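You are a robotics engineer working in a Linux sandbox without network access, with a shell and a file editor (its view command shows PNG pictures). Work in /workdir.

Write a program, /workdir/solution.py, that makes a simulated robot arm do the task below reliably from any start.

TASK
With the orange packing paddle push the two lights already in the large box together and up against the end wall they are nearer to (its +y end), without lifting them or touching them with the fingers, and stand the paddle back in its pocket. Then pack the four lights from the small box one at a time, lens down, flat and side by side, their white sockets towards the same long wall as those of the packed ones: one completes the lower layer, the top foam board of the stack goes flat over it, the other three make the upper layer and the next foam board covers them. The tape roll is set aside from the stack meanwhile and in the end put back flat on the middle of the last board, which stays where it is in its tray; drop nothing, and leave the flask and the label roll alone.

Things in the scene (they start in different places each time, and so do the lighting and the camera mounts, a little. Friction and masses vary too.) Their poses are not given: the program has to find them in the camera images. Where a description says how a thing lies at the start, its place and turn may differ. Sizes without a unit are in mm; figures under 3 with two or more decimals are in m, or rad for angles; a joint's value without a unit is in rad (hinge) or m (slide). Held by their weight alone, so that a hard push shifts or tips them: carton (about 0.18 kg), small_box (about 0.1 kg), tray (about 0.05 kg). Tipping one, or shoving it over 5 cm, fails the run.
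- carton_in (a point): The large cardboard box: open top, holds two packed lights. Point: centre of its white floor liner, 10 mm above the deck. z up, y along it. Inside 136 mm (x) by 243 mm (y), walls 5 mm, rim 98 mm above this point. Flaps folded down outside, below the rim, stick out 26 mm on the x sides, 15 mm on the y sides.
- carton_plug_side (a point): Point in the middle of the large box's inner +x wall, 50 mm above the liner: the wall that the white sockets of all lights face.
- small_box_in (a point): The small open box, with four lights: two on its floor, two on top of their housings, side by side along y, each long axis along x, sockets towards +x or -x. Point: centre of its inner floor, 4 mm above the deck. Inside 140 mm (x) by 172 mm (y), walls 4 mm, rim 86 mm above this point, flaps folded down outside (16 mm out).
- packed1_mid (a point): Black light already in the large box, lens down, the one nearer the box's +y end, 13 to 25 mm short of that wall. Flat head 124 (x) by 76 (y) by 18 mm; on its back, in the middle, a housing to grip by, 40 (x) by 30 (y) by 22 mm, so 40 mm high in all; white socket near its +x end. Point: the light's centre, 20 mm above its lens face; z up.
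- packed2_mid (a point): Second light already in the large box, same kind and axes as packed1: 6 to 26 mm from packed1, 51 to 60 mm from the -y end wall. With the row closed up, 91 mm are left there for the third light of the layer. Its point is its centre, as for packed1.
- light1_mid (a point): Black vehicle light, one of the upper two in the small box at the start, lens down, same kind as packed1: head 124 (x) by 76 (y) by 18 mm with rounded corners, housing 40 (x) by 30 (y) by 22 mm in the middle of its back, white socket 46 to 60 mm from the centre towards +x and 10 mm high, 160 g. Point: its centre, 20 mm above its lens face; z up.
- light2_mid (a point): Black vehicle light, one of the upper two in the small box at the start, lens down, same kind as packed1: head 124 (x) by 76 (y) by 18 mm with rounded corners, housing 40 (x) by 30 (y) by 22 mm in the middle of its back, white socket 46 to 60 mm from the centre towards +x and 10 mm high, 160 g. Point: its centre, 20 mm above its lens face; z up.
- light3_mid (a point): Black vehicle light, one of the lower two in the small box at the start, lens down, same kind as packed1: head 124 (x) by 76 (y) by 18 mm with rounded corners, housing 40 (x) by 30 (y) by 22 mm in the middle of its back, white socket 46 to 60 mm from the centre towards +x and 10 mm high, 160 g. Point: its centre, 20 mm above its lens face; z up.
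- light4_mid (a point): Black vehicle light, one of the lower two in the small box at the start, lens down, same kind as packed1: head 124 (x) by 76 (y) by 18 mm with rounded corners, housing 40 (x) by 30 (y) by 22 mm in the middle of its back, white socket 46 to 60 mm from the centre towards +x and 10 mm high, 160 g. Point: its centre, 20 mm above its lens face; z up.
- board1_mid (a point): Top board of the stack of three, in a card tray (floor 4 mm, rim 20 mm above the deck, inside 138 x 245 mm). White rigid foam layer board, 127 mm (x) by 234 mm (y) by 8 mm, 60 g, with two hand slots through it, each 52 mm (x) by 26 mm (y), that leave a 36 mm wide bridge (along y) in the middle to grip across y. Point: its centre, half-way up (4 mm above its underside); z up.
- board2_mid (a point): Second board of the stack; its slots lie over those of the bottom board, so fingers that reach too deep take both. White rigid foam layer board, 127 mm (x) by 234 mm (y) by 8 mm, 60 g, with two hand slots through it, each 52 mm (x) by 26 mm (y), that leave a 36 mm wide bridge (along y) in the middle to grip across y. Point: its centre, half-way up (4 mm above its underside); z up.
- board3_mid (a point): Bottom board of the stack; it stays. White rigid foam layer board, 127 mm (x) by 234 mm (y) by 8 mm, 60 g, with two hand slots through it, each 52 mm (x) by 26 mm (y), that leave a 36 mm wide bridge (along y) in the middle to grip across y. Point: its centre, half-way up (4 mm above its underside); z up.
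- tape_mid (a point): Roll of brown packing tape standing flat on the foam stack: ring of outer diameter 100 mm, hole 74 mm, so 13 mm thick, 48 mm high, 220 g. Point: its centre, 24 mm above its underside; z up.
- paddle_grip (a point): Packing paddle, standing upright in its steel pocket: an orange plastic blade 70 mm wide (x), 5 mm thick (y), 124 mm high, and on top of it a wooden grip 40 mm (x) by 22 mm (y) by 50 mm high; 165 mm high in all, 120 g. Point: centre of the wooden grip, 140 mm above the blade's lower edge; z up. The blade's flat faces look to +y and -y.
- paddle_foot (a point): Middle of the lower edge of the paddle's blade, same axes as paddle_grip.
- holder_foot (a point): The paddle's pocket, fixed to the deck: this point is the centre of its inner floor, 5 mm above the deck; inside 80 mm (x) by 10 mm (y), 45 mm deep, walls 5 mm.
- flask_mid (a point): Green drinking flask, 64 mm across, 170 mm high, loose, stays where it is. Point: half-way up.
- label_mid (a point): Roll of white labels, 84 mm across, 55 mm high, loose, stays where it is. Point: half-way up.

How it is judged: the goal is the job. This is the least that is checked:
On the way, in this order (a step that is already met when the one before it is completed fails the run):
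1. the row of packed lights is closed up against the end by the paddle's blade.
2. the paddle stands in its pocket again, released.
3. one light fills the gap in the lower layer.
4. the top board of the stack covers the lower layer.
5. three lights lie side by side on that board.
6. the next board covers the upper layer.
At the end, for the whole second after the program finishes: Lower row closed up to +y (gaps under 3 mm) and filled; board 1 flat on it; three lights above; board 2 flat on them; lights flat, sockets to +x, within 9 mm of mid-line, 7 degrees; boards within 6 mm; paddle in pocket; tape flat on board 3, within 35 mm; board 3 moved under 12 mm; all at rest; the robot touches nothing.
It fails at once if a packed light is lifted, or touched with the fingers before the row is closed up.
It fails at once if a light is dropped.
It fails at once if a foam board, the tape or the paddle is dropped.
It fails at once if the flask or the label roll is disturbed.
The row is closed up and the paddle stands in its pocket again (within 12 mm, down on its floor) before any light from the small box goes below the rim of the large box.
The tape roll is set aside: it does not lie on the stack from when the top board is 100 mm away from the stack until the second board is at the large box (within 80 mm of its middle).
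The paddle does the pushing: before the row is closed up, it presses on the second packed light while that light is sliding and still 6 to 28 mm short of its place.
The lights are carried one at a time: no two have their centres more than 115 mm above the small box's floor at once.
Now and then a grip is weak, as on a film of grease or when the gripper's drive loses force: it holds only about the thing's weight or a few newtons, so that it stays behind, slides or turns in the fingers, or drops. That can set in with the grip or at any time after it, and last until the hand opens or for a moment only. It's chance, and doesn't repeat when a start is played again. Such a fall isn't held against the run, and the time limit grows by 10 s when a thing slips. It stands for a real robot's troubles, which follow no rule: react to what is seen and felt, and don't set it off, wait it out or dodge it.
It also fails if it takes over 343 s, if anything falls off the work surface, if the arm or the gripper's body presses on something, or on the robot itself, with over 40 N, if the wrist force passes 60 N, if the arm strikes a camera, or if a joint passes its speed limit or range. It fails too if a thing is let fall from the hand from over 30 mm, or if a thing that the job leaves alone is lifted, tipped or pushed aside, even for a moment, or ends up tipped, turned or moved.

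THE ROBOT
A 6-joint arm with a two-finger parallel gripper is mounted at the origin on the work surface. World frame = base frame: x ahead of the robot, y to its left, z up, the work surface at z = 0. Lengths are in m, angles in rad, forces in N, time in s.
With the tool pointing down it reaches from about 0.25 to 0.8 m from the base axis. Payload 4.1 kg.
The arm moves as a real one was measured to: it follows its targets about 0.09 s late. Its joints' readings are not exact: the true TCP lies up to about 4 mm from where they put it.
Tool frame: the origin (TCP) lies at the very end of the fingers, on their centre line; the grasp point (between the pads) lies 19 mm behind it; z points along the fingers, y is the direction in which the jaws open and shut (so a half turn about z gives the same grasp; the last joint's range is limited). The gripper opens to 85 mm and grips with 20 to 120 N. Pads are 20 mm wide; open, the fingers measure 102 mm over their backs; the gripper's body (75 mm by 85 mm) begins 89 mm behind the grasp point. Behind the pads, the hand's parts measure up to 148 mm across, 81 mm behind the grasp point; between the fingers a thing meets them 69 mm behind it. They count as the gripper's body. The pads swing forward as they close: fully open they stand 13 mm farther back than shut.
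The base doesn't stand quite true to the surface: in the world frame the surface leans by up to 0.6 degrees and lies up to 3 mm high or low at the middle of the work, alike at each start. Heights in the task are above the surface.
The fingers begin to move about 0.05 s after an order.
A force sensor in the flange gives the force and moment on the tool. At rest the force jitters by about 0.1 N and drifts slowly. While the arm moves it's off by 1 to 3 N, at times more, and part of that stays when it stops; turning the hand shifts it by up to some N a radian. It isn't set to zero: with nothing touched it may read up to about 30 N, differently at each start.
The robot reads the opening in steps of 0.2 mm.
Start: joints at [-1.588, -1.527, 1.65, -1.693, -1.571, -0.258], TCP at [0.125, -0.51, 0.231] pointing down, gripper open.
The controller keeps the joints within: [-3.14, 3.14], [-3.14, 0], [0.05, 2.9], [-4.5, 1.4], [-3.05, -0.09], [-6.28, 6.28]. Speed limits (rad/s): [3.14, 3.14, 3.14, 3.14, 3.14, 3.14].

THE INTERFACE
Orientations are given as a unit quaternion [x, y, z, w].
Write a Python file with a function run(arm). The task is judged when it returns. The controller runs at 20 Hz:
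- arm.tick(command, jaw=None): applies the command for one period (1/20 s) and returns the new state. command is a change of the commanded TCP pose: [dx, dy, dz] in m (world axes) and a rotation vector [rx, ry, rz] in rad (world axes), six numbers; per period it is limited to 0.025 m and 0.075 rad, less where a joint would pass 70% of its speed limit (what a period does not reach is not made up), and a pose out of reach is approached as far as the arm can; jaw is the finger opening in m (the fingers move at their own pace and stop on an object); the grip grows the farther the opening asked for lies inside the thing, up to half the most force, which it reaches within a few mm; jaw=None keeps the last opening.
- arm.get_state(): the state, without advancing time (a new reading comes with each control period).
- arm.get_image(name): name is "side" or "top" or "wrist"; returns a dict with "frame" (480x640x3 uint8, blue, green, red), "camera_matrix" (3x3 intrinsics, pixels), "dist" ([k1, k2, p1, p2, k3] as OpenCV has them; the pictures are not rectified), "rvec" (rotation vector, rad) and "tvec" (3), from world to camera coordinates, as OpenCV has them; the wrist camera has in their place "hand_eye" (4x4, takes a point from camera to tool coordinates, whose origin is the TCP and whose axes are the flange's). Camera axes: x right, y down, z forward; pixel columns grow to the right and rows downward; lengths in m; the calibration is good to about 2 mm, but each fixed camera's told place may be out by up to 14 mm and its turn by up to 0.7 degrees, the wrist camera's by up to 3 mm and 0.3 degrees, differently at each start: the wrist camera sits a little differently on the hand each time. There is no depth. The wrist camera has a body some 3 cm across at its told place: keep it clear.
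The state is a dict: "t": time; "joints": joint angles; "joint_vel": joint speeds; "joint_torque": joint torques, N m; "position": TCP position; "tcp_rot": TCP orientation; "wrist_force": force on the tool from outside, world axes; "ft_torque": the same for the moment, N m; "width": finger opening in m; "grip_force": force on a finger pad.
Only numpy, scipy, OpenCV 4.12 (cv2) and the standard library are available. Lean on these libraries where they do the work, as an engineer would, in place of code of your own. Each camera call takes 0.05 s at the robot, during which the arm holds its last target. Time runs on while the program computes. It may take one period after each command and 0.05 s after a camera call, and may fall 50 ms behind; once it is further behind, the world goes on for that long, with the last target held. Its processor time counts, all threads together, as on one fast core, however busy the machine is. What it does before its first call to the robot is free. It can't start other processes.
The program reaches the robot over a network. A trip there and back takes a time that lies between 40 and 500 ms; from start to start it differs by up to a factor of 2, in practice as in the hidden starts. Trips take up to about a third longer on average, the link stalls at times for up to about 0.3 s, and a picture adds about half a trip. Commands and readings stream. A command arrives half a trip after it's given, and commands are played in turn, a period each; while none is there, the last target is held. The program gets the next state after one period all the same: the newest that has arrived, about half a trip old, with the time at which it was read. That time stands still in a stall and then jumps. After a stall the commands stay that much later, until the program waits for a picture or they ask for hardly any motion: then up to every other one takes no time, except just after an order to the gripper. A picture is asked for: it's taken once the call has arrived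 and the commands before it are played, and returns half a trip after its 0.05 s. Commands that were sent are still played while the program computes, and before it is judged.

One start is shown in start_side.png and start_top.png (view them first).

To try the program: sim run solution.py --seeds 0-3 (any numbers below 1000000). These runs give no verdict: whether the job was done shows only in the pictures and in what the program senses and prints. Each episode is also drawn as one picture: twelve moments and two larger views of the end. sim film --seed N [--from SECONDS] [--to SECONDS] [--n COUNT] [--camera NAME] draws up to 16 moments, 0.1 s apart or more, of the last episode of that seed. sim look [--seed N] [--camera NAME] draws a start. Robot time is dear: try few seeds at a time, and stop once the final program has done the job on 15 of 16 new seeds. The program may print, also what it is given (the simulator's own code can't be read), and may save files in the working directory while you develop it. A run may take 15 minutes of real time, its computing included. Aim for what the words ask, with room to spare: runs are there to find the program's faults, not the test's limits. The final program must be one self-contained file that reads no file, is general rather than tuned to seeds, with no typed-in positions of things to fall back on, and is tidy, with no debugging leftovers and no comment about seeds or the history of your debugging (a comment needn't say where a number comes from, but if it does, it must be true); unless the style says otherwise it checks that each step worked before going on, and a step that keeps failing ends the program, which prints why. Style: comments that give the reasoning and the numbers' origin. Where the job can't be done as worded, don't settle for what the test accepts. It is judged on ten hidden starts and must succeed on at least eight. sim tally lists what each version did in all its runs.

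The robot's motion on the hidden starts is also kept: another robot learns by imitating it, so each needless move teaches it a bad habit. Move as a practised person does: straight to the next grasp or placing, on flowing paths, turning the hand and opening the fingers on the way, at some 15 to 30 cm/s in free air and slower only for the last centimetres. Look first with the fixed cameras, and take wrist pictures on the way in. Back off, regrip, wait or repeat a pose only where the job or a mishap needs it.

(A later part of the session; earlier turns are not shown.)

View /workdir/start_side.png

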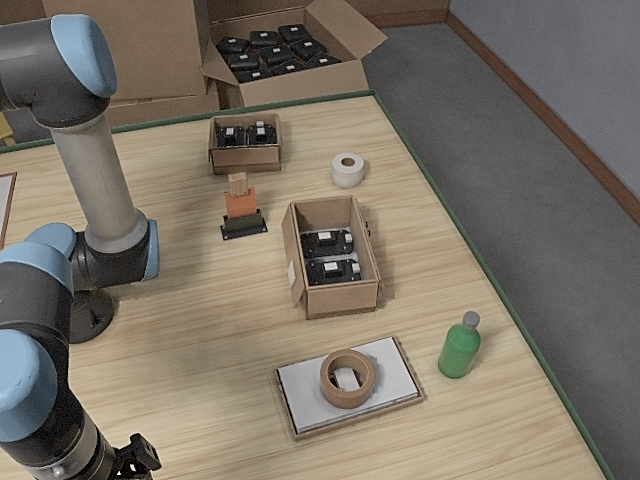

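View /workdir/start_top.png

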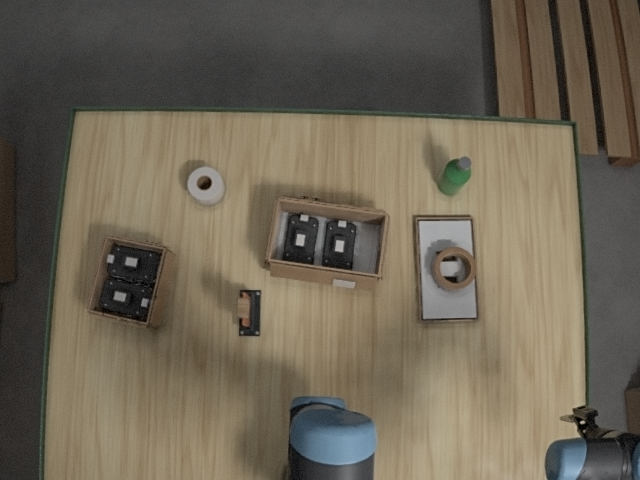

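```bash
cd /workdir && sed -n 480,780p solution.py; awk 'length>120{print FILENAME": "FNR": "length}' solution.py
```

```bash
cd /workdir && sed -n 845,1330p solution.py
```

```bash
cd /workdir && sed -n 1330,1700p solution.py; python3 -m pyflakes solution.py
```

```text
        lights.append(view.fit(view.visible(LIGHT, guess), guess, sigma))
    return [T for T, quality in sorted(lights, key=lambda light: -light[1]) if quality > 0.7]


# ---------------------------------------------------------------------------------------
# The things that are carried

FLIP = np.diag([1.0, -1.0, -1.0, 1.0])      # the tool pointing down
HALF_TURN = pose(yaw=np.pi)


class Grasp:
    """The tool's pose in the thing's axes; the thing's width there, the opening on the way in
    and the squeeze that gives 20 to 30 N (measured), in mm; and a cost if it is a makeshift."""

    def __init__(self, tool, width, opening, light_squeeze, cost=0.0):
        self.tool, self.width, self.opening, self.light_squeeze, self.cost = tool, width, opening, light_squeeze, cost


def pitched(point, yaw, pitch, depth):
    """The tool turned about its jaw axis through a point, with the TCP depth mm beyond it."""
    return point @ pose(yaw=yaw) @ FLIP @ rigid([0, 0, 0], [0, pitch * DEG, 0]) @ shift(z=depth)


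class Kind:
    """What is known about one kind of thing."""
    name, size, model = None, None, None
    good_fit = 0.6          # a share of edge points that only a true fit reaches
    flat = 2.5              # degrees; a smaller tilt is taken for an error of the fit

    def hulls(self):
        """Convex bodies around it, a little enlarged."""
        x, y, z = np.add(self.size, (5, 5, 0))
        return [corners((-x / 2, x / 2), (-y / 2, y / 2), (0, z))]

    def points(self):
        x, y = (np.linspace(-side / 2, side / 2, 2 + side // 25) for side in self.size[:2])
        return corners(x, y, (0,))

    def edges(self, view, T):
        return view.visible(self.model, T)

    def refine(self, view, T):
        for _ in range(2):
            T, quality = view.fit(self.edges(view, T), T, FREE)
        return T, quality

    def in_fingers(self, view, hand, grasp, expected, felt):
        """Where the load is. Between the pads it can slide and turn about the jaw axis, but do
        little else. felt says whether the gripper or the wrist has reported anything."""
        tool, loose = hand.measured(), (3, 0.7, 3, 0.7, 4, 0.7)
        model = self.edges(view, expected)
        fits = [view.fit(model, expected, loose if felt else (2, 0.7, 0.7, 0.7, 2, 0.7), pivot=tool)]
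        if felt or fits[0][1] < self.good_fit:
            half = abs(apply(inv(tool) @ expected, np.vstack(self.hulls()))[:, 2].min()) / MM / 2   # of what the pads cover
            slid = tool @ shift(z=half) @ inv(tool) @ expected
            for T in view.hunt(model, slid, tool, (12, 0, half + 4, 0, 35, 0), (3, 2, 1.3, 0.8), 800):
                T, quality = view.fit(self.edges(view, T), T, loose, pivot=tool)
                fits.append((T, quality - (0.07 if felt else 0.2)))         # a far pose must fit clearly better
        seen, quality = best(fits)
        return seen if quality > self.good_fit else expected


class Light(Kind):
    name, size, model, good_fit = "light", (124, 76, 40), LIGHT, 0.7

    def grasps(self, askew):
        # Across the housing's 40 mm, so that the hand is narrow towards the boxes' end walls.
        return [Grasp(pitched(shift(z=32), yaw * DEG, pitch, 9 - abs(pitch) / 8), 40, 58 if askew else 54, 1.5, abs(pitch))
                for yaw in (90, -90) for pitch in ((0, 12, -12, 24, -24, 36, -36) if askew else (0,))]

    def find_near(self, view, T):
        found = find_lights(view, T, (90, 80), FIRST_SIGHT)
        return found[0] if found else None

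    def find_fallen(self, view, centre):
        for label in find_labels(view, at_height(centre, 70 * MM), (420, 420), 6):
            # The label lies somewhere on its line of sight: make that the pivot's z axis.
            sight = (view.camera - label)[:3, 3] / norm((view.camera - label)[:3, 3])
            pivot = rigid(label[:3, 3] + 20 * MM * sight, np.cross([0, 0, 1], sight)) @ pose(yaw=yaw_of(label))
            for end in (np.eye(4), HALF_TURN):
                T = pose(*pivot[:3, 3], yaw_of(label)) @ end @ inv(LABEL)
                yield from view.hunt(LIGHT, T, pivot, (3, 3, 70, 45, 45, 20), (3, 2, 1.3, 1), 1000)[:3]


class Board(Kind):
    name, size, model = "board", (127, 234, 8), BOARD

    def grasps(self, askew):
        # On the bridge the fingertips stand 1 mm behind the TCP: they reach 5 mm into the 8 mm.
        return [Grasp(pitched(shift(z=2), yaw, 0, 0), 36, 54, 2.0) for yaw in (0, np.pi)]

    def find_near(self, view, T):
        T, quality = view.locate(BOARD, T, FIRST_SIGHT, 10, 3)
        return T if quality > self.good_fit else None

    def find_fallen(self, view, centre):
        model = np.vstack([rectangle((127, 234), 8, GREY, 1, 16), rectangle((127, 234), 8, WARM, -1, 20), SLOTS[::2]])
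        for z in (25, 85):
            T = at_height(centre, z * MM)
            yield from view.hunt(model, T, T, (110, 110, 35, 30, 30, 90), (14, 10, 7, 5, 3, 2, 1.3))


class Tape(Kind):
    name, size, model, good_fit, flat = "tape", (100, 100, 48), TAPE, 0.55, 7

    def hulls(self):
        return [np.vstack([circle(105, z, GREY, 0, 16)[:, :3] for z in (0, 48)])]

    def points(self):
        return circle(100, 0, GREY, 0, 12)[:, :3]

    def grasps(self, askew):
        # The roll is wider than the hand opens, so its wall is pinched, anywhere around.
        return [Grasp(pitched(pose(yaw=around * DEG) @ shift(0, 43.5, 20), yaw, 0, 0), 14, 38, 3.1)
                for around in range(0, 360, 15) for yaw in (0, np.pi)]

    def find_near(self, view, T):
        T, quality = view.locate(TAPE, view.search(view.visible(TAPE, T), T, 20), SEEN_BEFORE, 4)
        return T if quality > self.good_fit else None

    def find_fallen(self, view, centre):
        model = np.vstack([circle(100, 48, RED, 1, 36), circle(74, 48, GREY, 0, 24), circle(74, 48, RED, 0, 24)])
        T = at_height(centre, 15 * MM)
        return view.hunt(model, T, T @ shift(z=48), (130, 130, 22, 20, 20, 0), (10, 7, 5, 3, 2, 1.3))


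class Paddle(Kind):
    name, size, good_fit = "paddle", (70, 22, 165), 0.55
    BLADE, GRIP = ((-35, -2.5, 0), (35, 2.5, 124)), ((-20, -11, 115), (20, 11, 165))
    LYING = rigid([0, 0, 2.5 * MM], [-85.8 * DEG, 0, 0])       # on its foot and the near edge of its grip

    def hulls(self):
        return [corners((-37, 37), (-5, 5), (0, 124)), corners((-22, 22), (-13, 13), (115, 165))]

    def points(self):
        return np.vstack([corners((-35, 0, 35), (0,), (0, 40, 80, 120)), corners((-20, 20), (-11, 11), (165,))])

    def edges(self, view, T):
        eye = offset(T, view.camera)
        beside_grip = 1 - cv2.dilate(view.outline(apply(T, corners(*zip(*self.GRIP)))), disc(5))
        return np.vstack([view.visible(block_edges(*self.BLADE, eye, 6, (RED, 1)), T, beside_grip),
                          block_edges(*self.GRIP, eye, 6)])

    def stands_in(self, view, pocket, carton):
        """Whether the orange near the pocket is where an upright blade, leaning a little, would be."""
        orange = view.orange()
        upright = view.outline(apply(pocket, corners((-45, 45), (-20, 20), (40, 130))))
        around = view.outline(apply(pocket, corners((-140, 140), (-140, 140), (0,))))
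        around &= 1 - view.outline(apply(carton, corners((-99, 99), (-142, 142), (-10, 98))))     # red in deep shade
        return np.sum(orange & upright) > max(15, 1.5 * np.sum(orange & around & (1 - upright)))

    def grasps(self, askew):
        # The pads lie on the grip's broad faces, which bear the push. A paddle that has fallen
        # over is taken at 45 degrees, so that the hand need not lie flat to stand it up again,
        # or, where there is no room for that, from straight above to be moved into the open.
        usual = [Grasp(pitched(shift(z=140), yaw, 0, 28), 22, 56, 0.7) for yaw in (0, np.pi)]
        return usual + [Grasp(pitched(shift(z=148), yaw * DEG, pitch, depth), 40, 64, 1.4, 100)
                        for yaw in (90, -90) for pitch, depth in ((-45, 3), (-86, 8)) if askew]

    def in_fingers(self, view, hand, grasp, expected, felt):
        if grasp.cost > 0:
            return super().in_fingers(view, hand, grasp, expected, felt)
        if not felt:            # it hangs plumb, so it does not turn without sliding, which is felt
            return expected
        # Seen end on, a slide hardly shows, but the fingers give more as the paddle nears their
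        # tips: 0.023 mm per N, and 0.00135 more for each mm of slide (measured). The opening is
        # read in steps, so the slide is taken at the least that the reading allows.
        give = (grasp.width - hand.width() - 0.1) / max(hand.grip_force(), 1)
        tool, slide = hand.measured(), np.clip((give - 0.023) / 0.00135, 0, 50)
        slid = tool @ shift(z=slide) @ inv(grasp.tool)
        pivot = tool @ shift(z=min(slide / 2 - 17, -3))         # the middle of what the pads cover
        turned = view.hunt(self.edges(view, slid), slid, pivot, (0, 0, 0, 0, 35, 0), (2, 1.3, 0.8), 100)
        return best(view.fit(self.edges(view, T), T, (2, 0.2, 0.3, 0.1, 3, 0.2), pivot=pivot) for T in (slid, *turned))[0]

    def refine(self, view, T):
        def rated(T, quality):
            # Its edges may be light or dark, so wood grain could pass for them: the orange in the
            # picture must also fill the blade's outline and end there, give or take the colour's blur.
            blade, grip = (view.outline(apply(T, corners(*zip(*block)))) for block in (self.BLADE, self.GRIP))
            blade, orange = np.uint8(blade > grip) & view.clear, view.orange()
            inner, outer, near = cv2.erode(blade, disc(5)), cv2.dilate(blade, disc(7)), cv2.dilate(blade, disc(61))
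            filled = np.sum(view.orange(35) & inner) / max(np.sum(inner), 10)
            confined = np.sum(orange & outer) / max(np.sum(orange & near), 10)
            possible = tilt_of(T) < 105 and apply(T, self.points())[:, 2].min() > -12 * MM
            return T, (quality + 1) / 2 * min(filled + 0.2, 1) * confined * possible

        fits = [rated(*super().refine(view, T))]
        if 60 < tilt_of(T) < 120:
            # Seen face on, its tilt and height are uncertain. Most likely it lies on the deck.
            middle = view.slide(T @ shift(z=62), 7 * MM)[:2, 3]
            base = pose(*middle, 0, np.arctan2(-T[0, 2], T[1, 2])) @ shift(y=-62)
            T = base @ self.LYING
            T, quality = rated(*view.fit(self.edges(view, T), T, (5, 5, 1, 0.3, 0.3, 5), (6, 4, 2, 2), base))
            fits.append((T, quality + 0.1))
        return best(fits)

    def find_fallen(self, view, centre):
        for lean in (-20, 20):          # leaning in the carton, below the hand
            T = at_height(centre, 10 * MM) @ rigid([0, 0, 0], [lean * DEG, 0, 0])
            yield from view.hunt(self.edges(view, T), T, T, (30, 70, 5, 15, 4, 10), (5, 3, 2, 1.3))[:3]
        # Otherwise the orange patch is the blade's face: any of its four sides may be the foot.
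        face = np.array([(-35, 0, 0), (35, 0, 0), (35, 0, 124), (-35, 0, 124)]) * MM
        patches = cv2.findContours(cv2.morphologyEx(view.orange(), cv2.MORPH_OPEN, disc(5)), cv2.RETR_EXTERNAL, cv2.CHAIN_APPROX_NONE)[0]
        for patch in sorted(patches, key=cv2.contourArea)[-2:]:
            if cv2.contourArea(patch) > 400:
                quad = cv2.approxPolyN(patch, 4).reshape(4, 2).astype(float)
                for k in range(4):
                    _, turns, places, _ = cv2.solvePnPGeneric(face, np.roll(quad, k, axis=0), view.K, view.dist, flags=cv2.SOLVEPNP_IPPE)
                    for turn, place in zip(turns, places):
                        T = view.camera @ rigid(place.ravel(), turn.ravel())
                        yield from view.hunt(self.edges(view, T), T, T @ shift(z=62), (6, 15, 15, 8, 5, 8), (2, 1.3, 1), 400)[:1]


A_LIGHT, A_BOARD, A_TAPE, A_PADDLE = Light(), Board(), Tape(), Paddle()


# ---------------------------------------------------------------------------------------
# The scene

# The part of the deck ahead of the base that the arm can reach.
DECK, DECK_SIZE = pose(0.53, 0), (700, 1300)


def deck_colours(top):
    """A plan of the deck in cells of 2.5 mm: what is white (bright and, unlike wood and
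    cardboard, not warm in colour), and how much redder than the wood each cell is."""
    (grey, warm, red, clear), to_world = top.plan(DECK @ shift(z=28), DECK_SIZE, 2.5)
    white = (cv2.blur(warm, (3, 3)) < 0.55 * np.median(warm)) & (grey > 0.6 * np.median(grey)) & clear
    return white, (red - np.median(red)) * clear, to_world


class Scene:
    """Where everything is: from the top camera at first, then from the wrist camera."""

    def __init__(self, top):
        # Each thing found is blocked out of the picture, so that it cannot pass for the next.
        self.find_boxes(top)
        top.block(apply(self.carton, corners((-105, 105), (-142, 142), (0, 98))))
        top.block(apply(self.small_box, corners((-85, 85), (-100, 100), (0, 86))))
        self.find_stack(top)
        top.block(apply(self.stack, corners((-73, 73), (-127, 127), (0, 24))))
        top.block(apply(self.tape, A_TAPE.hulls()[0]))
        self.find_bystanders(top)
        top.block(apply(self.flask, corners((-45, 45), (-45, 45), (0, 170))))
        top.block(apply(self.roll, corners((-50, 50), (-50, 50), (0, 55))))
        self.find_pocket(top)

    def find_boxes(self, top):
        # The lights in sight stand at 10 mm (carton) or 44 mm (small box): search in between.
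        lights = find_lights(top, DECK @ shift(z=27), DECK_SIZE, ON_DECK)[:4]
        if len(lights) < 4:
            raise Failure("the top camera does not show four lights")
        lights.sort(key=lambda T, first=lights[0]: norm(offset(first, T)))
        pairs = []
        for pair in (lights[:2], lights[2:]):
            pair.sort(key=lambda T, first=pair[0]: -offset(first, T)[1])
            # Beyond the second light the carton shows its white liner, the small box cardboard.
            apart = offset(*pair)[1]
            (_, warm, _, _), _ = top.plan(pair[0] @ shift(10, apart + 65 * np.sign(apart), -15), (80, 24), 3)
            pairs.append((np.median(warm), pair))
        (_, packed), (_, upper) = sorted(pairs, key=lambda pair: pair[0])
        self.packed = [top.slide(T, 10 * MM) for T in packed]
        # The first packed light is 19 +- 6 mm short of the end wall.
        self.carton, _ = top.locate(carton_in_colour(0), self.packed[0] @ shift(y=-64.5), ON_DECK, 7, 4)
        a, b = (top.slide(T, 44 * MM) for T in upper)
        self.small_box = pose(*(a[:2, 3] + b[:2, 3]) / 2, 4 * MM, yaw_of(a))
        self.loose = [a, b, a @ shift(z=-40), b @ shift(z=-40)]
        self.floor = 0              # the height of the white floor in the carton, mm

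    def find_stack(self, top):
        white, _, to_world = deck_colours(top)
        # The tape can cut the board's white face in two: the second mask joins it again.
        options = [(T, -abs(length - 234) - abs(width - 127))
                   for mask in (white, cv2.morphologyEx(white, cv2.MORPH_CLOSE, disc(13)))
                   for T, length, width in blobs(mask, to_world)]
        if not options or best(options)[1] < -40:
            raise Failure("the top camera does not show the stack of boards")
        board, _ = top.fit(BOARD, best(options)[0] @ pose(z=-8 * MM, yaw=np.pi / 2), ON_DECK)
        self.stack = level(board) @ shift(z=-16)            # its bottom board
        self.tape = top.search(top.visible(TAPE, board), self.stack @ shift(z=24), 50)

    def find_bystanders(self, top):
        white, red, to_world = deck_colours(top)
        # Opening removes the deck's thin green border.
        green = blobs(cv2.morphologyEx((red < -60).astype(np.uint8), cv2.MORPH_OPEN, disc(11)), to_world)
        rolls = [top.locate(ROLL, at_height(top.slide(T, 55 * MM), 0), ON_DECK, 20)
                 for T, length, width in blobs(white, to_world) if width > 55 and length < 120]
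        if not green or not rolls:
            raise Failure("the top camera does not show the flask and the label roll")
        self.flask = at_height(top.slide(green[0][0], 90 * MM), 0)
        self.roll, _ = best(rolls)

    def find_pocket(self, top):
        # The pocket is where the paddle's orange and the dark steel lie together.
        (grey, _, red, clear), to_world = top.plan(DECK @ shift(z=5), DECK_SIZE, 2.5)
        dark = np.maximum(0.65 * np.median(grey) - grey, 0) * clear
        orange = np.maximum(red - np.median(red) - 15, 0) * clear
        both = cv2.GaussianBlur(orange, (0, 0), 7) * cv2.GaussianBlur(dark, (0, 0), 7)
        near = pose(*to_world @ [*cv2.minMaxLoc(both)[3], 1])
        self.pocket, quality = top.locate(POCKET, top.search(top.visible(POCKET, near), near, 40, 90), ON_DECK, 8, 9)
solution.py: 340: 125
solution.py: 534: 124
solution.py: 548: 123
solution.py: 653: 122
solution.py: 683: 137
solution.py: 688: 137
solution.py: 691: 129
solution.py: 1036: 121
solution.py: 1333: 123
solution.py: 1359: 132
solution.py: 1402: 122
solution.py: 1496: 124
solution.py: 1529: 123
solution.py: 1583: 138
solution.py: 1592: 134
```

```text
    axis = np.cross([0, 0, -1], T[:3, 2])
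    tilt = axis / max(norm(axis), 1e-9) * np.arctan2(norm(axis), -T[2, 2])
    yaw = yaw_of(rigid([0, 0, 0], -tilt) @ T)
    return np.array([*T[:3, 3], near_yaw + wrap(yaw - near_yaw), *tilt[:2]])


def within_reach(tool):
    """The wrist, 0.31 m behind the TCP, has to stay where it is when the hand points down, and
    a hand that leans more than 48 degrees could bring its camera against the forearm."""
    return 0.27 < norm(apply(tool, [0, 0, -0.31])[:2]) < 0.81 and tilt_of(tool @ FLIP) < 48


def with_z(q, z):
    return np.r_[q[:2], z, q[3:]]


def drawn_back(q, distance):
    """The hand moved back along its own axis by a distance in mm."""
    return np.r_[apply(hand_pose(q), [0, 0, -distance * MM]), q[3:]]


def curve(*controls):
    """A smooth path from the first control point to the last, cutting the corners between."""
    n = len(controls)
    degree = min(2, n - 1)
    knots = np.r_[np.zeros(degree), np.linspace(0, 1, n - degree + 1), np.ones(degree)]
    return BSpline(knots, np.array(controls), degree)(np.linspace(0, 1, 30 * (n - 1)))


def schedule(path, speed, take_off, landing):
    """The path's points, one per period, within the limits of speed and acceleration. Near
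    its ends the speed is TOUCH_SPEED plus the distance times take_off or landing (1/s)."""
    def resample(at, known, values):
        return np.array([np.interp(at, known, column) for column in values.T]).T

    d = np.diff(path, axis=0)
    along = np.r_[0, np.cumsum(np.maximum(norm(d[:, :3], axis=1), TURN_RADIUS * norm(d[:, 3:], axis=1)) + 1e-9)]
    s = np.linspace(0, along[-1], max(5, int(along[-1] / (1.5 * MM))))
    path, ds = resample(s, along, path), s[1]
    bend = norm(np.diff(path * ([1] * 3 + [TURN_RADIUS] * 3), 2, axis=0), axis=1) / ds ** 2
    v = np.r_[0, np.minimum(speed, np.sqrt(ACCELERATION / (bend + 1e-6))), 0]
    v = np.minimum(v, TOUCH_SPEED + np.minimum(take_off * s, landing * s[::-1]))
    gain = 2 * ACCELERATION * s
    v2 = np.minimum.accumulate(v ** 2 - gain) + gain
    v = np.sqrt(np.maximum(np.minimum.accumulate((v2 + gain)[::-1])[::-1] - gain, 0))
    t = np.r_[0, np.cumsum(2 * ds / (v[1:] + v[:-1] + 1e-9))]
    n = max(1, int(np.ceil(t[-1] / PERIOD)))
    points = resample(np.arange(n + 3) * t[-1] / n, t, path)
    return (points[:-2] + points[1:-1] + points[2:]) / 3        # averaging takes the jerk out


class Hand:
    """The arm and gripper, the commanded pose, and the wrist camera."""

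    def __init__(self, arm):
        self.arm, self.state = arm, arm.get_state()
        self.q = coordinates(self.measured(), 0)
        self.jaw = self.width()
        self.loaded = False
        self.hold = None            # the least and the most opening and grip force that mean no slip
        self.mount = np.eye(4)      # correction of the camera's told place

    def measured(self):
        return rigid(self.state["position"], Rotation.from_quat(self.state["tcp_rot"]).as_rotvec())

    def pose(self):
        return hand_pose(self.q)

    def width(self):
        return self.state["width"] / MM

    def grip_force(self):
        return self.state["grip_force"]

    def is_empty(self):
        return self.grip_force() < 1.5 and self.width() < self.jaw + 0.5

    def watch(self):
        """On a sound grip the opening does not change and the force by under 1 N. Both change
        when the load slides towards the fingertips, because the links then give more."""
        now = np.array([self.width(), self.grip_force()])
        self.loaded, self.hold = True, (now - (0.3, 2.5), now + (0.3, 2.5))

    def ease(self, opening):
        self.jaw, self.hold = opening, self.hold and ((0, min(8, self.grip_force() / 3)), (np.inf, np.inf))

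    def has_slipped(self):
        now = np.array([self.width(), self.grip_force()])
        changed = self.hold is not None and (np.any(now < self.hold[0]) or np.any(now > self.hold[1]))
        return self.loaded and (changed or self.is_empty())

    def step(self, q):
        turn = Rotation.from_matrix(hand_pose(q)[:3, :3] @ self.pose()[:3, :3].T).as_rotvec()
        self.state = self.arm.tick(np.r_[q[:3] - self.q[:3], turn], self.jaw * MM)
        self.q = np.array(q)

    def wait(self, periods):
        for _ in range(periods):
            self.step(self.q)

    def go_back(self, done):
        """Readings come late: returns along the points done to 3 mm before the last reading."""
        done = np.array(done)
        felt = np.argmin(norm(done[:, :3] - self.state["position"], axis=1))
        before = np.flatnonzero(norm(done[:felt + 1, :3] - done[felt, :3], axis=1) > 3 * MM)
        back = done[before[-1] if len(before) else 0]
        steps = int(max(norm((back - self.q)[:3]) / 0.02, norm((back - self.q)[3:]) / 0.05))
        for q in np.linspace(self.q, back, steps + 2)[1:]:
            self.step(q)
        self.wait(5)                # until the readings have caught up

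    def follow(self, path, speed=FREE_SPEED, take_off=100, landing=100, on_the_way=None):
        """Runs along a path, calling on_the_way with each point. It stops at a slip or a bump."""
        usual, done = np.array(self.state["wrist_force"]), [self.q]
        for q in schedule(np.vstack([self.q, path]), speed, take_off, landing):
            if on_the_way:
                on_the_way(q)
            velocity = q - self.q
            self.step(q)
            done.append(q)
            # The sensor's offset wanders as the hand turns, so only quick changes count, and
            # not those of the first 2 mm, in which a load leaves its support.
            under_way = norm(self.state["position"] - done[0][:3]) > 2 * MM
            surprise = self.state["wrist_force"] - usual
            usual += surprise * (0.2 if under_way else 1)
            if under_way and norm(surprise) > 10:
                self.go_back(done)
                raise Bump("the hand met something")
            if self.has_slipped():
                # On the way down the fingers might meet the load: stop where the arm now is.
                if velocity[2] < -norm(velocity[:2]):
                    self.step(done[max(len(done) - 3, 0)])
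                    self.wait(2)
                else:
                    for share in (0.75, 0.5, 0.25):
                        self.step(self.q + share * velocity)
                raise Slip("the grip changed")

    def touch_down(self, lowest):
        """Sinks, at most to that height, and returns whether the load has met something. At
        8 mm/s the late readings let the force rise to some 20 N."""
        self.wait(3)
        free, heights = self.state["wrist_force"][2], [self.q[2], *np.arange(self.q[2], lowest, -0.4 * MM)]
        for z in heights + 5 * heights[-1:]:
            self.step(with_z(self.q, z))
            if self.state["wrist_force"][2] - free > 3:
                self.step(with_z(self.q, self.state["position"][2] + 0.5 * MM))
                return True
        return False

    def squeeze(self, width):
        """Closes on a thing of that width. The pads swing forward as the links give, so the hand
        rises a little with the squeeze in order not to press the thing down."""
        while self.jaw > width:
            self.jaw = max(self.jaw - 6, width)
            self.wait(1)
        for squeeze in (2, 4, 6):
            self.step(drawn_back(self.q, 0.2))
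            self.jaw = width - squeeze
        self.move_jaw(width - FULL_SQUEEZE)

    def move_jaw(self, opening):
        """Orders an opening in mm and waits until the fingers have reached it or come to rest."""
        before, last, self.jaw = self.width(), self.state, opening
        for _ in range(40):
            self.wait(1)
            if self.state["t"] > last["t"] + 0.03:          # a new reading, also after a stall
                at_rest = (abs(self.state["width"] - last["width"]) < 0.3 * MM
                           and abs(self.grip_force() - last["grip_force"]) < 1.5)
                blocked = self.grip_force() > 3 if opening < before else self.width() > before + 4
                if abs(self.width() - opening) < 0.5 or (at_rest and blocked):
                    return
                last = self.state

    def picture(self, settle=2):
        """A wrist picture. The arm follows 0.09 s late, so it needs a moment to settle first."""
        self.wait(settle)
        shot = self.arm.get_image("wrist")
        self.state = self.arm.get_state()
        tool = self.measured()
        if norm(tool[:3, 3] - self.q[:3]) > 5 * MM:         # the controller has cut a command short
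            self.q = coordinates(tool, self.q[3])
        view = View(shot, tool @ self.mount @ np.array(shot["hand_eye"]))
        for block in hand_blocks(self.width()):
            view.block(apply(tool, block))
        return view

    def calibrate(self):
        """The camera's told place is up to 3 mm out; the pads in its picture show by how much."""
        shot = self.arm.get_image("wrist")
        view, model = View(shot, np.array(shot["hand_eye"])), pads_model(self.width())
        seen, quality = view.fit(model, view.search(model, np.eye(4), 5), (2, 2, 2, 0.15, 0.15, 0.15), pivot=view.camera)
        if quality < 0.5:
            raise Failure("the wrist camera does not show the pads")
        self.mount = inv(seen)


# ---------------------------------------------------------------------------------------
# Picking, carrying and placing, with the checks and the remedies

TRIES = 6
FIRM = 52               # N; a sound grip reads 56 to 64
DROP = 1                # mm; the arm is stiff, so a load is let go this far above its place
FEEL = 8                # mm; how far above and below its place a load that has slipped feels for it
RIM = 98                # mm; the carton's rim above its liner


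class Handler:
    """Moves one thing at a time to its place."""

    def __init__(self, arm):
        self.hand = Hand(arm)
        shot = arm.get_image("top")
        self.hand.calibrate()
        self.scene = Scene(View(shot, inv(rigid(np.ravel(shot["tvec"]), np.ravel(shot["rvec"])))))
        self.kind = None            # what is being handled
        self.grasp = None           # how
        self.in_hand = None         # its pose in tool axes
        self.unsure = False         # whether that is known only roughly, after a slip or a fall
        self.rest = None            # where it stands or stood, until the hand has left that place
        self.way_out = None         # the first move away from there, if not straight up

    # -- paths

    def room(self, qs):
        """The least room, in mm, that the hand and its load have at those coordinates."""
        points, skip = hand_points(self.hand.jaw), ()
        if self.hand.loaded:
            points, skip = np.vstack([points, apply(self.in_hand, self.kind.points())]), (self.kind.name,)
        points = np.vstack([apply(hand_pose(q), points) for q in qs])
        return min(self.scene.clearance(points, skip).min(), points[:, 2].min() / MM)

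    def room_at_work(self, tool, opening):
        """The same for the hand alone, inside a box or at the thing."""
        skip = (self.kind.name, "stack" if self.kind in (A_BOARD, A_TAPE) else None)
        return self.scene.clearance(apply(tool, hand_points(opening)), skip, hollow=True).min()

    def above(self, q, least, gap):
        """q raised by at least least, and until everything is gap away (both mm)."""
        raised = [with_z(q, q[2] + rise * MM) for rise in range(least, 260, 4)]
        return next((q for q in raised if self.room([q]) >= gap), raised[-1])

    def aim(self, tool):
        """Hand coordinates for a tool pose, turning the short way unless that winds the wrist up."""
        q = coordinates(tool, self.hand.q[3])
        q[3] -= 2 * np.pi * np.sign(q[3]) * (abs(q[3]) > 1.45 * np.pi)
        return q

    def aim_load(self, T):
        return self.aim(T @ inv(self.in_hand))

    def load_pose(self):
        return self.hand.pose() @ self.in_hand

    def turn_cost(self, q):
        """Degrees of turning, and a little for leaving the middle of the wrist's range."""
        return (abs(q[3] - self.hand.q[3]) + 0.3 * abs(q[3])) / DEG

    def better_way_round(self, T):
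        """For a load that looks the same after a half turn: that turn or none, to place it at T."""
        def cost(turn):
            tool = T @ turn @ inv(self.in_hand)
            room = self.room_at_work(tool, self.grasp.width)
            return not within_reach(tool), self.turn_cost(self.aim(tool)) + 20 * max(0, 15 - room)

        return min((np.eye(4), HALF_TURN), key=cost)

    def arc(self, goal, sink=5):
        """Up until clear, then in one arc to the goal, no higher than the things on the way
        demand, and coming down on it by at least sink mm."""
        start = self.hand.q
        out = start if self.way_out is None else self.way_out
        leave = self.above(out, 0 if self.rest is None else 14 if self.hand.loaded else 24, 7)
        distance, wanted, options = max(norm((goal - leave)[:2]), MM), min(14, self.room([goal])), []
        bend = 0 if self.rest is None else min(25 * MM, distance / 3)       # rounds off the way up
        for rise, cut in [(rise, cut) for rise in range(0, 200, 15) for cut in (0.16, 0.07)]:
            height = max(leave[2] + bend, goal[2] + min(sink * MM, distance / 6)) + rise * MM
            a, b, share = with_z(leave, height), with_z(goal, height), min(cut / distance, 0.45)
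            path = curve(leave, a, a + share * (b - a), b - share * (b - a), b, goal)
            room = self.room(path[16:-8:5])
            options.append((path, min(room, wanted) - 0.03 * rise))
            if room >= wanted:
                break
        self.way_out = None
        return np.vstack([curve(start, out, leave), best(options)[0]])

    def way_down(self, entry, *rest):
        """To the entry, arriving there in line with what follows, and on to the end."""
        start = self.hand.q
        if not rest:
            return curve(start, entry)
        back = entry - rest[0]
        lead = entry + back / max(norm(back[:3]), MM) * max(start[2] - entry[2], 0) / 2
        return np.vstack([curve(start, lead, entry), curve(entry, *rest)])

    # -- with an empty hand

    def choose_grasp(self, T, target):
        """The grasp with the least turn and tilt among those that have room at T and at the
        target, if given, or failing that at T alone."""
        def room_and_slant(grasp, places):
            tools = [place @ grasp.tool for place in places]
            room = min(self.room_at_work(tool, grasp.opening) if within_reach(tool) else -np.inf for tool in tools)
            return room, max(tilt_of(tool @ FLIP) for tool in tools)

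        def cost(grasp, room, slant):
            q = self.aim(T @ grasp.tool)
            over_deck = (apply(T @ grasp.tool, hand_points(grasp.opening))[:, 2].min() - self.scene.deck_height(q)) / MM
            return (grasp.cost + 1.5 * slant + 0.2 * self.turn_cost(q) + 40 * norm((q - self.hand.q)[:2])
                    + 0.5 * max(20 - room, 0) + 10 * max(3 - room, 0) + 30 * max(1 - over_deck, 0))

        for places, least_room in (([T] if target is None else [T, target], 8), ([T], -4)):
            options = [(grasp, *room_and_slant(grasp, places)) for grasp in self.kind.grasps(tilt_of(T) > 1)]
            options = [(grasp, -cost(grasp, room, slant)) for grasp, room, slant in options if room > least_room]
            if options:
                return best(options)[0]
        raise Failure(f"the {self.kind.name} lies where it cannot be gripped")

    def fly(self, goal, opening):
        """Goes to the goal, opening the fingers on the way, and takes a picture."""
        hand, start = self.hand, self.hand.q

        def open_fingers(q):
            if norm((q - start)[:2]) > 15 * MM:
                hand.jaw = opening

        hand.follow(self.arc(goal), on_the_way=open_fingers)
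        self.rest = None
        if abs(hand.width() - opening) > 1:
            hand.move_jaw(opening)
        return hand.picture()

    def pick(self, T):
        q = self.aim(T @ self.grasp.tool)
        # The hand is in line with the thing before the fingertips pass its top.
        depth = self.kind.size[2] - self.grasp.tool[2, 3] / MM
        self.hand.follow(self.way_down(drawn_back(q, max(depth + 8, 25)), q), NEAR_SPEED, landing=4)
        self.close(T)

    def close(self, T):
        hand, grasp = self.hand, self.grasp
        for _ in range(TRIES):
            hand.squeeze(grasp.width)
            self.rest, self.in_hand = T, inv(hand.pose()) @ T
            self.unsure = tilt_of(T) > 1 or (self.kind is A_PADDLE and T is not self.scene.pocket)
            if hand.is_empty() or not -9 < hand.width() - grasp.width < 2:
                raise Mishap(f"the fingers closed to {hand.width():.0f} mm, not on the {self.kind.name}")
            if hand.grip_force() > FIRM:
                return hand.watch()
            print(f"the grip on the {self.kind.name} is weak: gripping again")
            hand.move_jaw(grasp.width + 6)
        raise Failure("the gripper does not grip")

    # -- with a load

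    def inspect(self, felt=False):
        """Takes a picture and measures the load in the hand."""
        hand, kind = self.hand, self.kind
        view = hand.picture()
        if hand.is_empty() or hand.width() < self.grasp.width - FULL_SQUEEZE + 1:
            raise Mishap(f"the {kind.name} has fallen out of the fingers")
        felt, tool = felt or hand.has_slipped() or self.unsure, hand.measured()
        expected = tool @ self.in_hand
        seen = kind.in_fingers(view, hand, self.grasp, expected, felt)
        moved, turned = norm(offset(expected, seen)), angle_between(expected, seen)
        # Unless something was felt, small differences are more likely errors of the fit.
        if felt or moved > 4 or turned > 3:
            print(f"the {kind.name} has moved {moved:.0f} mm and turned {turned:.0f} degrees in the fingers")
            self.in_hand, self.unsure = inv(tool) @ seen, True
        hand.watch()
        for hull in kind.hulls():
            view.block(apply(tool @ self.in_hand, hull))
        return view

    def is_sound(self):
        """Whether the grip is firm and the load still where it was gripped."""
        gripped = inv(self.grasp.tool)
        return (self.hand.grip_force() > FIRM and norm(offset(gripped, self.in_hand)) < 3
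                and angle_between(gripped, self.in_hand) < 3)

    def easing(self, end):
        """Eases the grip 30 mm before the end of a path. A load that then meets something slides
        in the fingers at about 45 N; the arm could not stop in time to keep under its 60 N."""
        hand, eased = self.hand, self.grasp.width - self.grasp.light_squeeze

        def ease(q):
            if hand.jaw < eased and norm((q - end)[:3]) < 30 * MM:
                hand.ease(eased)

        return ease

    def lower(self, path, speed=NEAR_SPEED):
        """Lowers the load along a path. If it has moved in the fingers, its height there is
        known to some mm only, so the end of the way is felt out."""
        hand, path, end = self.hand, np.array(path), path[-1]
        if self.unsure:
            path[:, 2] = np.maximum(path[:, 2], min(end[2] + FEEL * MM, hand.q[2]))
        hand.follow(path, speed, 8, 2.5, self.easing(path[-1]))
        if self.unsure:
            place = hand_pose(end) @ self.in_hand
            hand.touch_down(max(end[2] - FEEL * MM, (place @ self.grasp.tool)[2, 3]) - 2 * DROP * MM)
            self.in_hand = inv(hand.pose()) @ place

    def let_go(self, margin):
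        self.hand.loaded, self.hand.hold = False, None
        self.hand.move_jaw(self.grasp.width + margin)

    def release(self, margin=10):
        """Opens the fingers by margin mm and returns a picture of the thing where it was left."""
        self.rest = shift(z=-DROP) @ self.load_pose()
        self.let_go(margin)
        self.way_out = drawn_back(self.hand.q, 25) if tilt_of(self.hand.pose() @ FLIP) > 5 else None
        return self.hand.picture(0)

    def regrip(self):
        """Stands the load down at rest and takes a fresh grip. The fingers open only a little,
        so that it cannot fall over."""
        hand, q = self.hand, self.aim_load(self.rest @ shift(z=DROP))
        print(f"setting the {self.kind.name} down to grip it afresh")
        hand.hold = None
        if hand.q[2] > q[2] + MM:
            self.lower(self.way_down(with_z(q, hand.q[2] - 0.25 * (hand.q[2] - q[2])), q))
        self.let_go(6)
        hand.follow([self.aim(self.rest @ self.grasp.tool)], NEAR_SPEED, landing=2.5)
        self.close(self.rest)

    def after_trouble(self, trouble):
        """Looks at the load after a slip or a bump on the way. If it is still above the place
        it was lifted from, a poor grip is renewed there."""
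        hand = self.hand
        if isinstance(trouble, Bump):
            print(f"the {self.kind.name} met something: lifting it to look again")
            hand.hold = None
            hand.follow([with_z(hand.q, hand.q[2] + 15 * MM)])
        view = self.inspect(felt=True)
        if self.rest is None or tilt_of(self.rest) > 3 or norm(offset(self.rest, self.load_pose())[:2]) > 15:
            self.rest = None
        elif not self.is_sound():
            self.regrip()
        return view

    def carry(self, goal, ease=True):
        """Takes the load to the goal pose and returns a picture taken there."""
        for _ in range(2 * TRIES):
            q = self.aim_load(goal)
            try:
                self.hand.follow(self.arc(q), take_off=8, on_the_way=self.easing(q) if ease else None)
            except (Slip, Bump) as trouble:
                self.after_trouble(trouble)
            else:
                self.rest = None
                return self.inspect()
        raise Failure(f"the {self.kind.name} keeps slipping or meeting things")

    def put(self, hover, route):
        """Carries the load to the hover pose and lowers it along the poses that route makes of
        the picture taken there. The first of them is where it must be in line with its place."""
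        hand, view = self.hand, self.carry(hover)
        for _ in range(TRIES):
            try:
                qs = [self.aim_load(T) for T in route(view)]
                if self.kind is A_LIGHT and self.room_at_work(hand_pose(qs[-1]), self.grasp.width + 10) < 2:
                    self.set_down()
                    raise Mishap("the light sat too much askew in the fingers to go into the carton")
                return self.lower(self.way_down(*[q for q in qs[:-1] if q[2] < hand.q[2]], qs[-1]))
            except (Slip, Bump) as trouble:
                view = self.after_trouble(trouble)
                if isinstance(trouble, Bump):
                    view = self.carry(hover)
        raise Failure(f"the {self.kind.name} does not go into its place")

    def put_in_the_open(self, T):
        """Where there is room to spare the load goes down in one movement, without a picture."""
        over, down = shift(z=25) @ T, shift(z=DROP) @ T
        try:
            self.lower(np.vstack([self.arc(self.aim_load(over), 20), self.aim_load(down)]), FREE_SPEED)
        except (Slip, Bump) as trouble:
            self.after_trouble(trouble)
            self.put(over, lambda view: [shift(z=15) @ T, down])

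    def set_down(self):
        """Puts the load down in the open, to be gripped anew, and returns a picture of it."""
        if self.kind is A_PADDLE:
            # Laid across the line from the base, it lets the hand lean without leaving the arm's reach.
            spot = self.scene.free_spot(self.load_pose(), 110, ("paddle",))
            outward = np.arctan2(spot[1, 3], spot[0, 3])
```

```text
            outward = np.arctan2(spot[1, 3], spot[0, 3])
            places = [pose(*spot[:3, 3], outward + yaw) @ shift(y=-110) @ A_PADDLE.LYING @ side
                      for yaw in (0, np.pi) for side in (np.eye(4), HALF_TURN)]
            place = min(places, key=lambda T: 5 * tilt_of(T @ inv(self.in_hand) @ FLIP) + self.turn_cost(self.aim_load(T)))
        else:
            place = self.scene.free_spot(self.load_pose(), 75)
        self.put_in_the_open(place)
        return self.release()

    # -- looking again

    def settled(self, T):
        """A fit with its errors of tilt and height taken out, where the thing plainly lies flat."""
        if tilt_of(T) > self.kind.flat or T is self.scene.pocket:
            return T
        if self.kind is not A_TAPE:
            return level(T)
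        # A ring shows its range poorly, but there are few things it can lie on.
        stack = self.scene.stack[2, 3]
        z = min((self.scene.deck_height(T[:3, 3]), stack + 8 * MM, stack + 24 * MM), key=lambda z: abs(z - T[2, 3]))
        return pose(*T[:2, 3], z if T[2, 3] < z + 6 * MM else T[2, 3], yaw_of(T))

    def fits_near(self, view, T):
        """Good fits of the thing at T or, failing that, within about 15 mm and 15 degrees."""
        kind, pocket = self.kind, self.scene.pocket
        if kind is A_PADDLE and norm(offset(pocket, T)) < 15 and tilt_of(T) < 12:
            return [(pocket, 1.0)] if kind.stands_in(view, pocket, self.scene.carton) else []
        fits = [kind.refine(view, T)]
        if fits[0][1] < kind.good_fit + 0.1 and len(kind.edges(view, T)) > 20:
            fits += [kind.refine(view, G) for G in view.hunt(kind.edges(view, T), T, T, (15, 15, 8, 15, 15, 15), (4, 3, 2, 1.3, 1))]
        return [fit for fit in fits if fit[1] > kind.good_fit]

    def see_again(self, view, T):
        fits = self.fits_near(view, T)
        if not fits:
            raise Mishap(f"the {self.kind.name} is not where it should be")
        return self.settled(best(fits)[0])

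    def track_carton(self, view, reach=0, sigma=SEEN_BEFORE):
        scene, T = self.scene, self.scene.carton
        model = carton_in_colour(scene.floor)
        if reach:
            T = view.search(view.visible(model, T), T, reach, 4)
            T = view.search(view.visible(model, T), T, np.minimum(reach, 3), 1)
        T, quality = view.fit(view.visible(CARTON, T), T, sigma, (4, 3, 2))
        if quality > 0.6:
            scene.carton = T
        return quality > 0.6

    def find_again(self, likely, others):
        """Looks from above for a thing that has been lost: at the likely poses, then all
        around the hand. others are things of its kind that must not be taken for it."""
        hand, kind = self.hand, self.kind
        if hand.loaded and not hand.is_empty():
            hand.hold = None
            likely = [self.load_pose(), *likely]
        self.let_go(12)
        centre = level(hand.measured())
        likely = [T for T in (self.rest, *likely) if T is not None and norm(offset(centre, T)[:2]) < 150]
        self.rest = centre

        def same(K, T):
            # Boards lie 8 mm above one another, lights 40.
            x, y, z = offset(K, T)
            return np.hypot(x, y) < 20 and abs(z) < (4.5 if kind is A_BOARD else 12) and tilt_of(T) < 6

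        def new(fits):
            # Of two equally good fits the upper one is the thing that fell.
            return [(T, quality + T[2, 3]) for T, quality in fits
                    if quality > kind.good_fit and not any(same(K, T) for K in others)]

        for height, turn in ((0.21, 0), (0.30, np.pi / 2)):
            view = self.fly(np.r_[centre[:2, 3], max(height, hand.q[2]), hand.q[3] - turn * np.sign(hand.q[3]), 0, 0], 80)
            if norm(offset(self.scene.carton, centre)[:2]) < 150:
                self.track_carton(view, 12)
            fits = new(fit for T in likely for fit in self.fits_near(view, T))
            if not fits or best(fits)[1] < 0.85:
                for K in others:
                    T = kind.find_near(view, K) if kind is A_LIGHT else K
                    if T is not None and same(K, T):
                        view.strike_out(kind.model, T)
                fits += new(kind.refine(view, T) for T in kind.find_fallen(view, centre))
            if fits:
                return self.settled(best(fits)[0])
        raise Failure(f"the {kind.name} is lost, or lies in a way in which it cannot be gripped")

    # -- one thing, from start to finish

    def handle(self, kind, T, see, deliver, is_done, target=None, others=()):
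        """Takes the thing from about T, measured by see(view, T), and has deliver() put it in
        its place and return the picture of it there, until is_done(pose) is true."""
        self.kind, origin = kind, T
        for attempt in range(TRIES):
            try:
                self.grasp = self.choose_grasp(T, target)
                hover = self.above(drawn_back(self.aim(T @ self.grasp.tool), 45), 25, 25)
                view, expected = self.fly(hover, self.grasp.opening), T
                T = self.see_again(view, T) if attempt and T is not self.scene.pocket else see(view, T)
                if T is None:
                    raise Mishap(f"the {kind.name} is not where it should be")
                if angle_between(expected, T) > 120:
                    self.grasp.tool = HALF_TURN @ self.grasp.tool
                self.pick(T)
                T = self.see_again(deliver(), self.rest)
            except Mishap as mishap:
                print(mishap)
                T = self.find_again([origin] if target is None else [origin, target], others)
                print(f"found the {kind.name} at {np.round(T[:3, 3], 3)}, tilted {tilt_of(T):.0f} degrees")
            if is_done(T):
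                return T
        raise Failure(f"the {kind.name} is not in its place after {TRIES} tries")


# ---------------------------------------------------------------------------------------
# The job. Places in the carton are in mm from the middle of its liner.

END_WALL = 121.5
PITCH = 76              # a light's width
ROW = END_WALL - PITCH * np.array([0.5, 1.5, 2.5])      # the middles of the lights in a closed row
POCKET_DEPTH = 45
BLADE_LIFT = 7          # the blade passes over the liner and still meets the 18 mm high head


class Job(Handler):
    def __init__(self, arm):
        super().__init__(arm)
        self.pocket_seen = self.carton_seen = self.row_closed = False
        self.boards_packed = []

    def in_carton(self, x, y, z):
        return level(self.scene.carton @ shift(x, y, z))

    def lies_at(self, T, place, limits, period=2 * np.pi):
        """Whether the thing lies flat at that place in the carton, to within limits (mm)."""
        error = offset(self.in_carton(*place), T)
        turn = wrap(yaw_of(T) - yaw_of(self.scene.carton), period) / DEG
        print(f"the {self.kind.name} lies {norm(error):.1f} mm and {abs(turn):.1f} degrees from its place")
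        return np.all(np.abs(error) < limits) and abs(turn) < 4 and tilt_of(T) < 1

    # -- the paddle

    def see_pocket(self, view, _):
        scene = self.scene
        if not self.pocket_seen:
            guess = view.search(view.visible(POCKET, scene.pocket), scene.pocket, 40, 6)
            view.block(apply(guess, A_PADDLE.hulls()[1]))
            pocket, quality = view.locate(POCKET, guess, FIRST_SIGHT, 6, 2)
            if quality < 0.5:
                raise Failure("the wrist camera does not show the paddle's pocket")
            scene.correct(pocket[:3, 3] - scene.pocket[:3, 3])
            scene.pocket, self.pocket_seen = level(pocket), True
        return scene.pocket

    def see_row(self, view):
        """Measures the carton and the packed lights and returns the two gaps."""
        scene, before = self.scene, self.scene.carton
        if self.carton_seen:
            self.track_carton(view, (0, 10))        # the push may have slid it along
        elif not self.track_carton(view, 20, FIRST_SIGHT):
            raise Failure("the wrist camera does not show the carton")
        self.carton_seen = True
        inside = view.outline(apply(scene.carton, corners((-68, 68), (-END_WALL, END_WALL), (RIM,))))
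        # The lights are where they were, or as far on as the blade has pushed them.
        least, row = offset(scene.carton, self.load_pose())[1] + 2.5 + PITCH / 2, []
        for T in scene.packed[::-1]:
            x, y, _ = offset(before, T)
            T, quality = view.locate(LIGHT, scene.carton @ shift(x, max(y, least)), (5, 5, 0.3, 0.2, 0.2, 3), 12, 6, inside)
            if quality < 0.5:
                raise Failure("the wrist camera does not show the packed lights")
            least, row = offset(scene.carton, T)[1] + PITCH, [T, *row]
        scene.packed = row
        first, second = (offset(scene.carton, T)[1] for T in row)
        return ROW[0] - first, first - second - PITCH

    def push_row(self):
        scene, hand = self.scene, self.hand
        turn = self.better_way_round(self.in_carton(0, -92, BLADE_LIFT))
        end = ROW[1] - PITCH / 2 - 2.5 + 1          # 1 mm beyond, for the errors of the picture

        def blade(y, z):
            return self.in_carton(offset(scene.carton, scene.packed[1])[0], y, z) @ turn

        view, pushed = self.carry(blade(-92, RIM + 18), ease=False), False
        for _ in range(2 * TRIES):
            gaps = self.see_row(view)
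            print(f"gaps in the row: {gaps[0]:.1f} and {gaps[1]:.1f} mm")
            if max(gaps) < 1.5:
                break
            # Down half-way between the end wall and the light, then forward in the same sweep.
            _, y, z = offset(scene.carton, self.load_pose())
            start = (offset(scene.carton, scene.packed[1])[1] - PITCH / 2 - END_WALL) / 2 if z > 30 else y - 4
            end += sum(gaps) * pushed
            way_in = [blade(start, RIM + 4), blade(start, 50), blade(start, BLADE_LIFT), blade(start + 30, BLADE_LIFT)]
            way_in = [T for T in way_in if z > 30 and T[2, 3] < self.load_pose()[2, 3]]
            try:
                if self.unsure and not self.is_sound():
                    self.rest = blade(start, 0)
                    self.regrip()
                    way_in, self.rest = [blade(start + 2, BLADE_LIFT)], None
                hand.follow(self.way_down(*map(self.aim_load, way_in + [blade(end, BLADE_LIFT)])), NEAR_SPEED, landing=1.3)
                view, pushed = self.inspect(), True
            except (Slip, Bump) as trouble:
                view, pushed = self.after_trouble(trouble), False
        else:
            raise Failure("the row does not close up")
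        self.row_closed = True
        # The blade leaves the light before it rises, so that it cannot lift it.
        _, y, z = offset(scene.carton, self.load_pose())
        self.rest, self.way_out = blade(y - 8, 0), self.aim_load(blade(y - 8, z + 3))

    def feel_for_slot(self, pocket):
        """A blade that has moved in the fingers is known to some 5 mm, and the slot leaves it
        2.5 mm to either side. Tries it gently at the rim, and beside that if it does not go in."""
        hand = self.hand
        for x, y in ((0, 0), (0, 4), (0, -4), (6, 0), (-6, 0), (6, 4), (-6, 4), (6, -4), (-6, -4)):
            hand.follow([self.aim_load(pocket @ shift(x, y, POCKET_DEPTH + FEEL))], NEAR_SPEED, 8, 4)
            if not hand.touch_down(hand.q[2] - 2.5 * FEEL * MM):
                return pocket @ shift(x, y)
            hand.follow([with_z(hand.q, hand.q[2] + 5 * MM)], NEAR_SPEED)
        raise Failure("the paddle does not go into its pocket")

    def use_paddle(self):
        scene = self.scene

        def deliver():
            if not any(within_reach(scene.pocket @ turn @ self.grasp.tool) for turn in (np.eye(4), HALF_TURN)):
                return self.set_down()
            # A paddle picked up from a fall goes back to its pocket first, for a proper grip.
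            if not self.row_closed and self.grasp.cost == 0:
                self.push_row()
            pocket = scene.pocket @ self.better_way_round(scene.pocket)

            def route(view):
                if self.unsure:
                    return [self.feel_for_slot(pocket) @ shift(z=DROP)]
                return [pocket @ shift(z=z) for z in (POCKET_DEPTH + 5, DROP)]

            self.put(pocket @ shift(z=POCKET_DEPTH + 17), route)
            return self.release(20)

        self.handle(A_PADDLE, scene.pocket, self.see_pocket, deliver,
                    lambda T: T is scene.pocket and self.row_closed, scene.pocket)
        print("the paddle stands in its pocket")

    # -- lights, boards and tape

    def pack_light(self, y, z, aside):
        """Packs the next light at y on the floor at z. It goes down aside mm away from its place,
        clear of the wall or its neighbour, and closes in at the end."""
        scene = self.scene

        def route(view):
            self.track_carton(view)
            return [self.in_carton(0, *place) for place in ((y + aside, RIM + 4), (y + aside, z + 30), (y + aside, z + 5), (y, z + DROP))]

        def deliver():
            self.put(self.in_carton(0, y + aside, RIM + 18), route)
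            view = self.release()
            self.track_carton(view)
            return view

        start = scene.loose.pop(0)
        scene.packed.append(self.handle(A_LIGHT, start, A_LIGHT.find_near, deliver, lambda T: self.lies_at(T, (0, y, z), (5, 2.2, 4)),
                                        others=scene.packed + scene.loose))

    def pack_board(self, layer, z):
        """Lays the board from that layer of the stack (the bottom one is 0) on the lights at z."""
        scene = self.scene

        def see(view, expected):
            T = A_BOARD.find_near(view, expected)
            if T is not None and abs(offset(expected, T)[2]) < 4:
                scene.stack = level(T) @ shift(z=-8 * layer)
                return level(T)
            return None

        def deliver():
            turn = self.better_way_round(self.in_carton(0, 0, z))

            def route(view):
                self.track_carton(view)
                return [self.in_carton(0, 0, height) @ turn for height in (RIM + 4, z + DROP)]

            # The picture is taken 35 mm short, where the board leaves the far end wall in sight.
            side = 1 if offset(scene.carton, self.load_pose())[1] > 0 else -1
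            self.put(self.in_carton(0, 35 * side, RIM + 25) @ turn, route)
            return self.release()

        others = [scene.stack @ shift(z=8 * (layer - 1)), *self.boards_packed]
        self.boards_packed.append(self.handle(A_BOARD, scene.stack @ shift(z=8 * layer), see, deliver,
                                              lambda T: self.lies_at(T, (0, 0, z), (5, 5, 3.5), np.pi), others=others))
        scene.floor = z + 8

    def move_tape(self, place, see, is_done):
        scene = self.scene

        def deliver():
            self.put_in_the_open(pose(*place()[:3, 3], yaw_of(self.load_pose())))
            return self.release(20)

        def note_and_check(T):
            scene.tape = T
            return tilt_of(T) < 1 and is_done(T)

        self.handle(A_TAPE, scene.tape, see, deliver, note_and_check, pose(*place()[:3, 3], yaw_of(scene.tape)))

    def set_tape_aside(self):
        scene = self.scene
        spot = scene.free_spot(scene.tape, 50, ("tape",))

        def see(view, expected):
            # The board under the roll shows the height better than the roll does.
            tape = view.search(view.visible(TAPE, expected), expected, 20)
            beside = 1 - view.outline(apply(tape, A_TAPE.hulls()[0]))
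            board, quality = view.locate(BOARD, scene.stack @ shift(z=16), FIRST_SIGHT, 15, 3, beside)
            if quality > A_BOARD.good_fit:
                scene.stack = level(board) @ shift(z=-16)
            tape = A_TAPE.find_near(view, at_height(tape, scene.stack[2, 3] + 24 * MM))
            return None if tape is None else level(tape)

        self.move_tape(lambda: at_height(spot, scene.deck_height(spot[:3, 3])), see,
                       lambda T: T[2, 3] < 10 * MM and scene.clearance(T[None, :3, 3], ("tape",))[0] > 70)
        print("the tape is set aside")

    def put_tape_back(self):
        scene = self.scene

        def see(view, expected):
            tape = A_TAPE.find_near(view, expected)
            return None if tape is None else level(tape)

        self.move_tape(lambda: scene.stack @ shift(z=8), see, lambda T: norm(offset(scene.stack @ shift(z=8), T)) < 12)
        print(f"the tape lies {norm(offset(scene.stack, scene.tape)[:2]):.1f} mm from the middle of the last board")

    def run(self):
        self.use_paddle()
        self.pack_light(ROW[2] - 0.5, 0, -6)
        self.set_tape_aside()
        self.pack_board(2, 40)
        # The upper layer shares the 15 mm of spare length, a little more of it going to the last gap.
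        self.pack_light(80.5, 48, -4)
        self.pack_light(1.5, 48, -4)
        self.pack_light(-79, 48, 0)
        self.pack_board(1, 88)
        self.put_tape_back()
        self.hand.follow([with_z(self.hand.q, self.hand.q[2] + 60 * MM)])


def run(arm):
    try:
        Job(arm).run()
        print("done")
    except (Failure, Mishap) as reason:
        print(f"stopped: {reason}")
```

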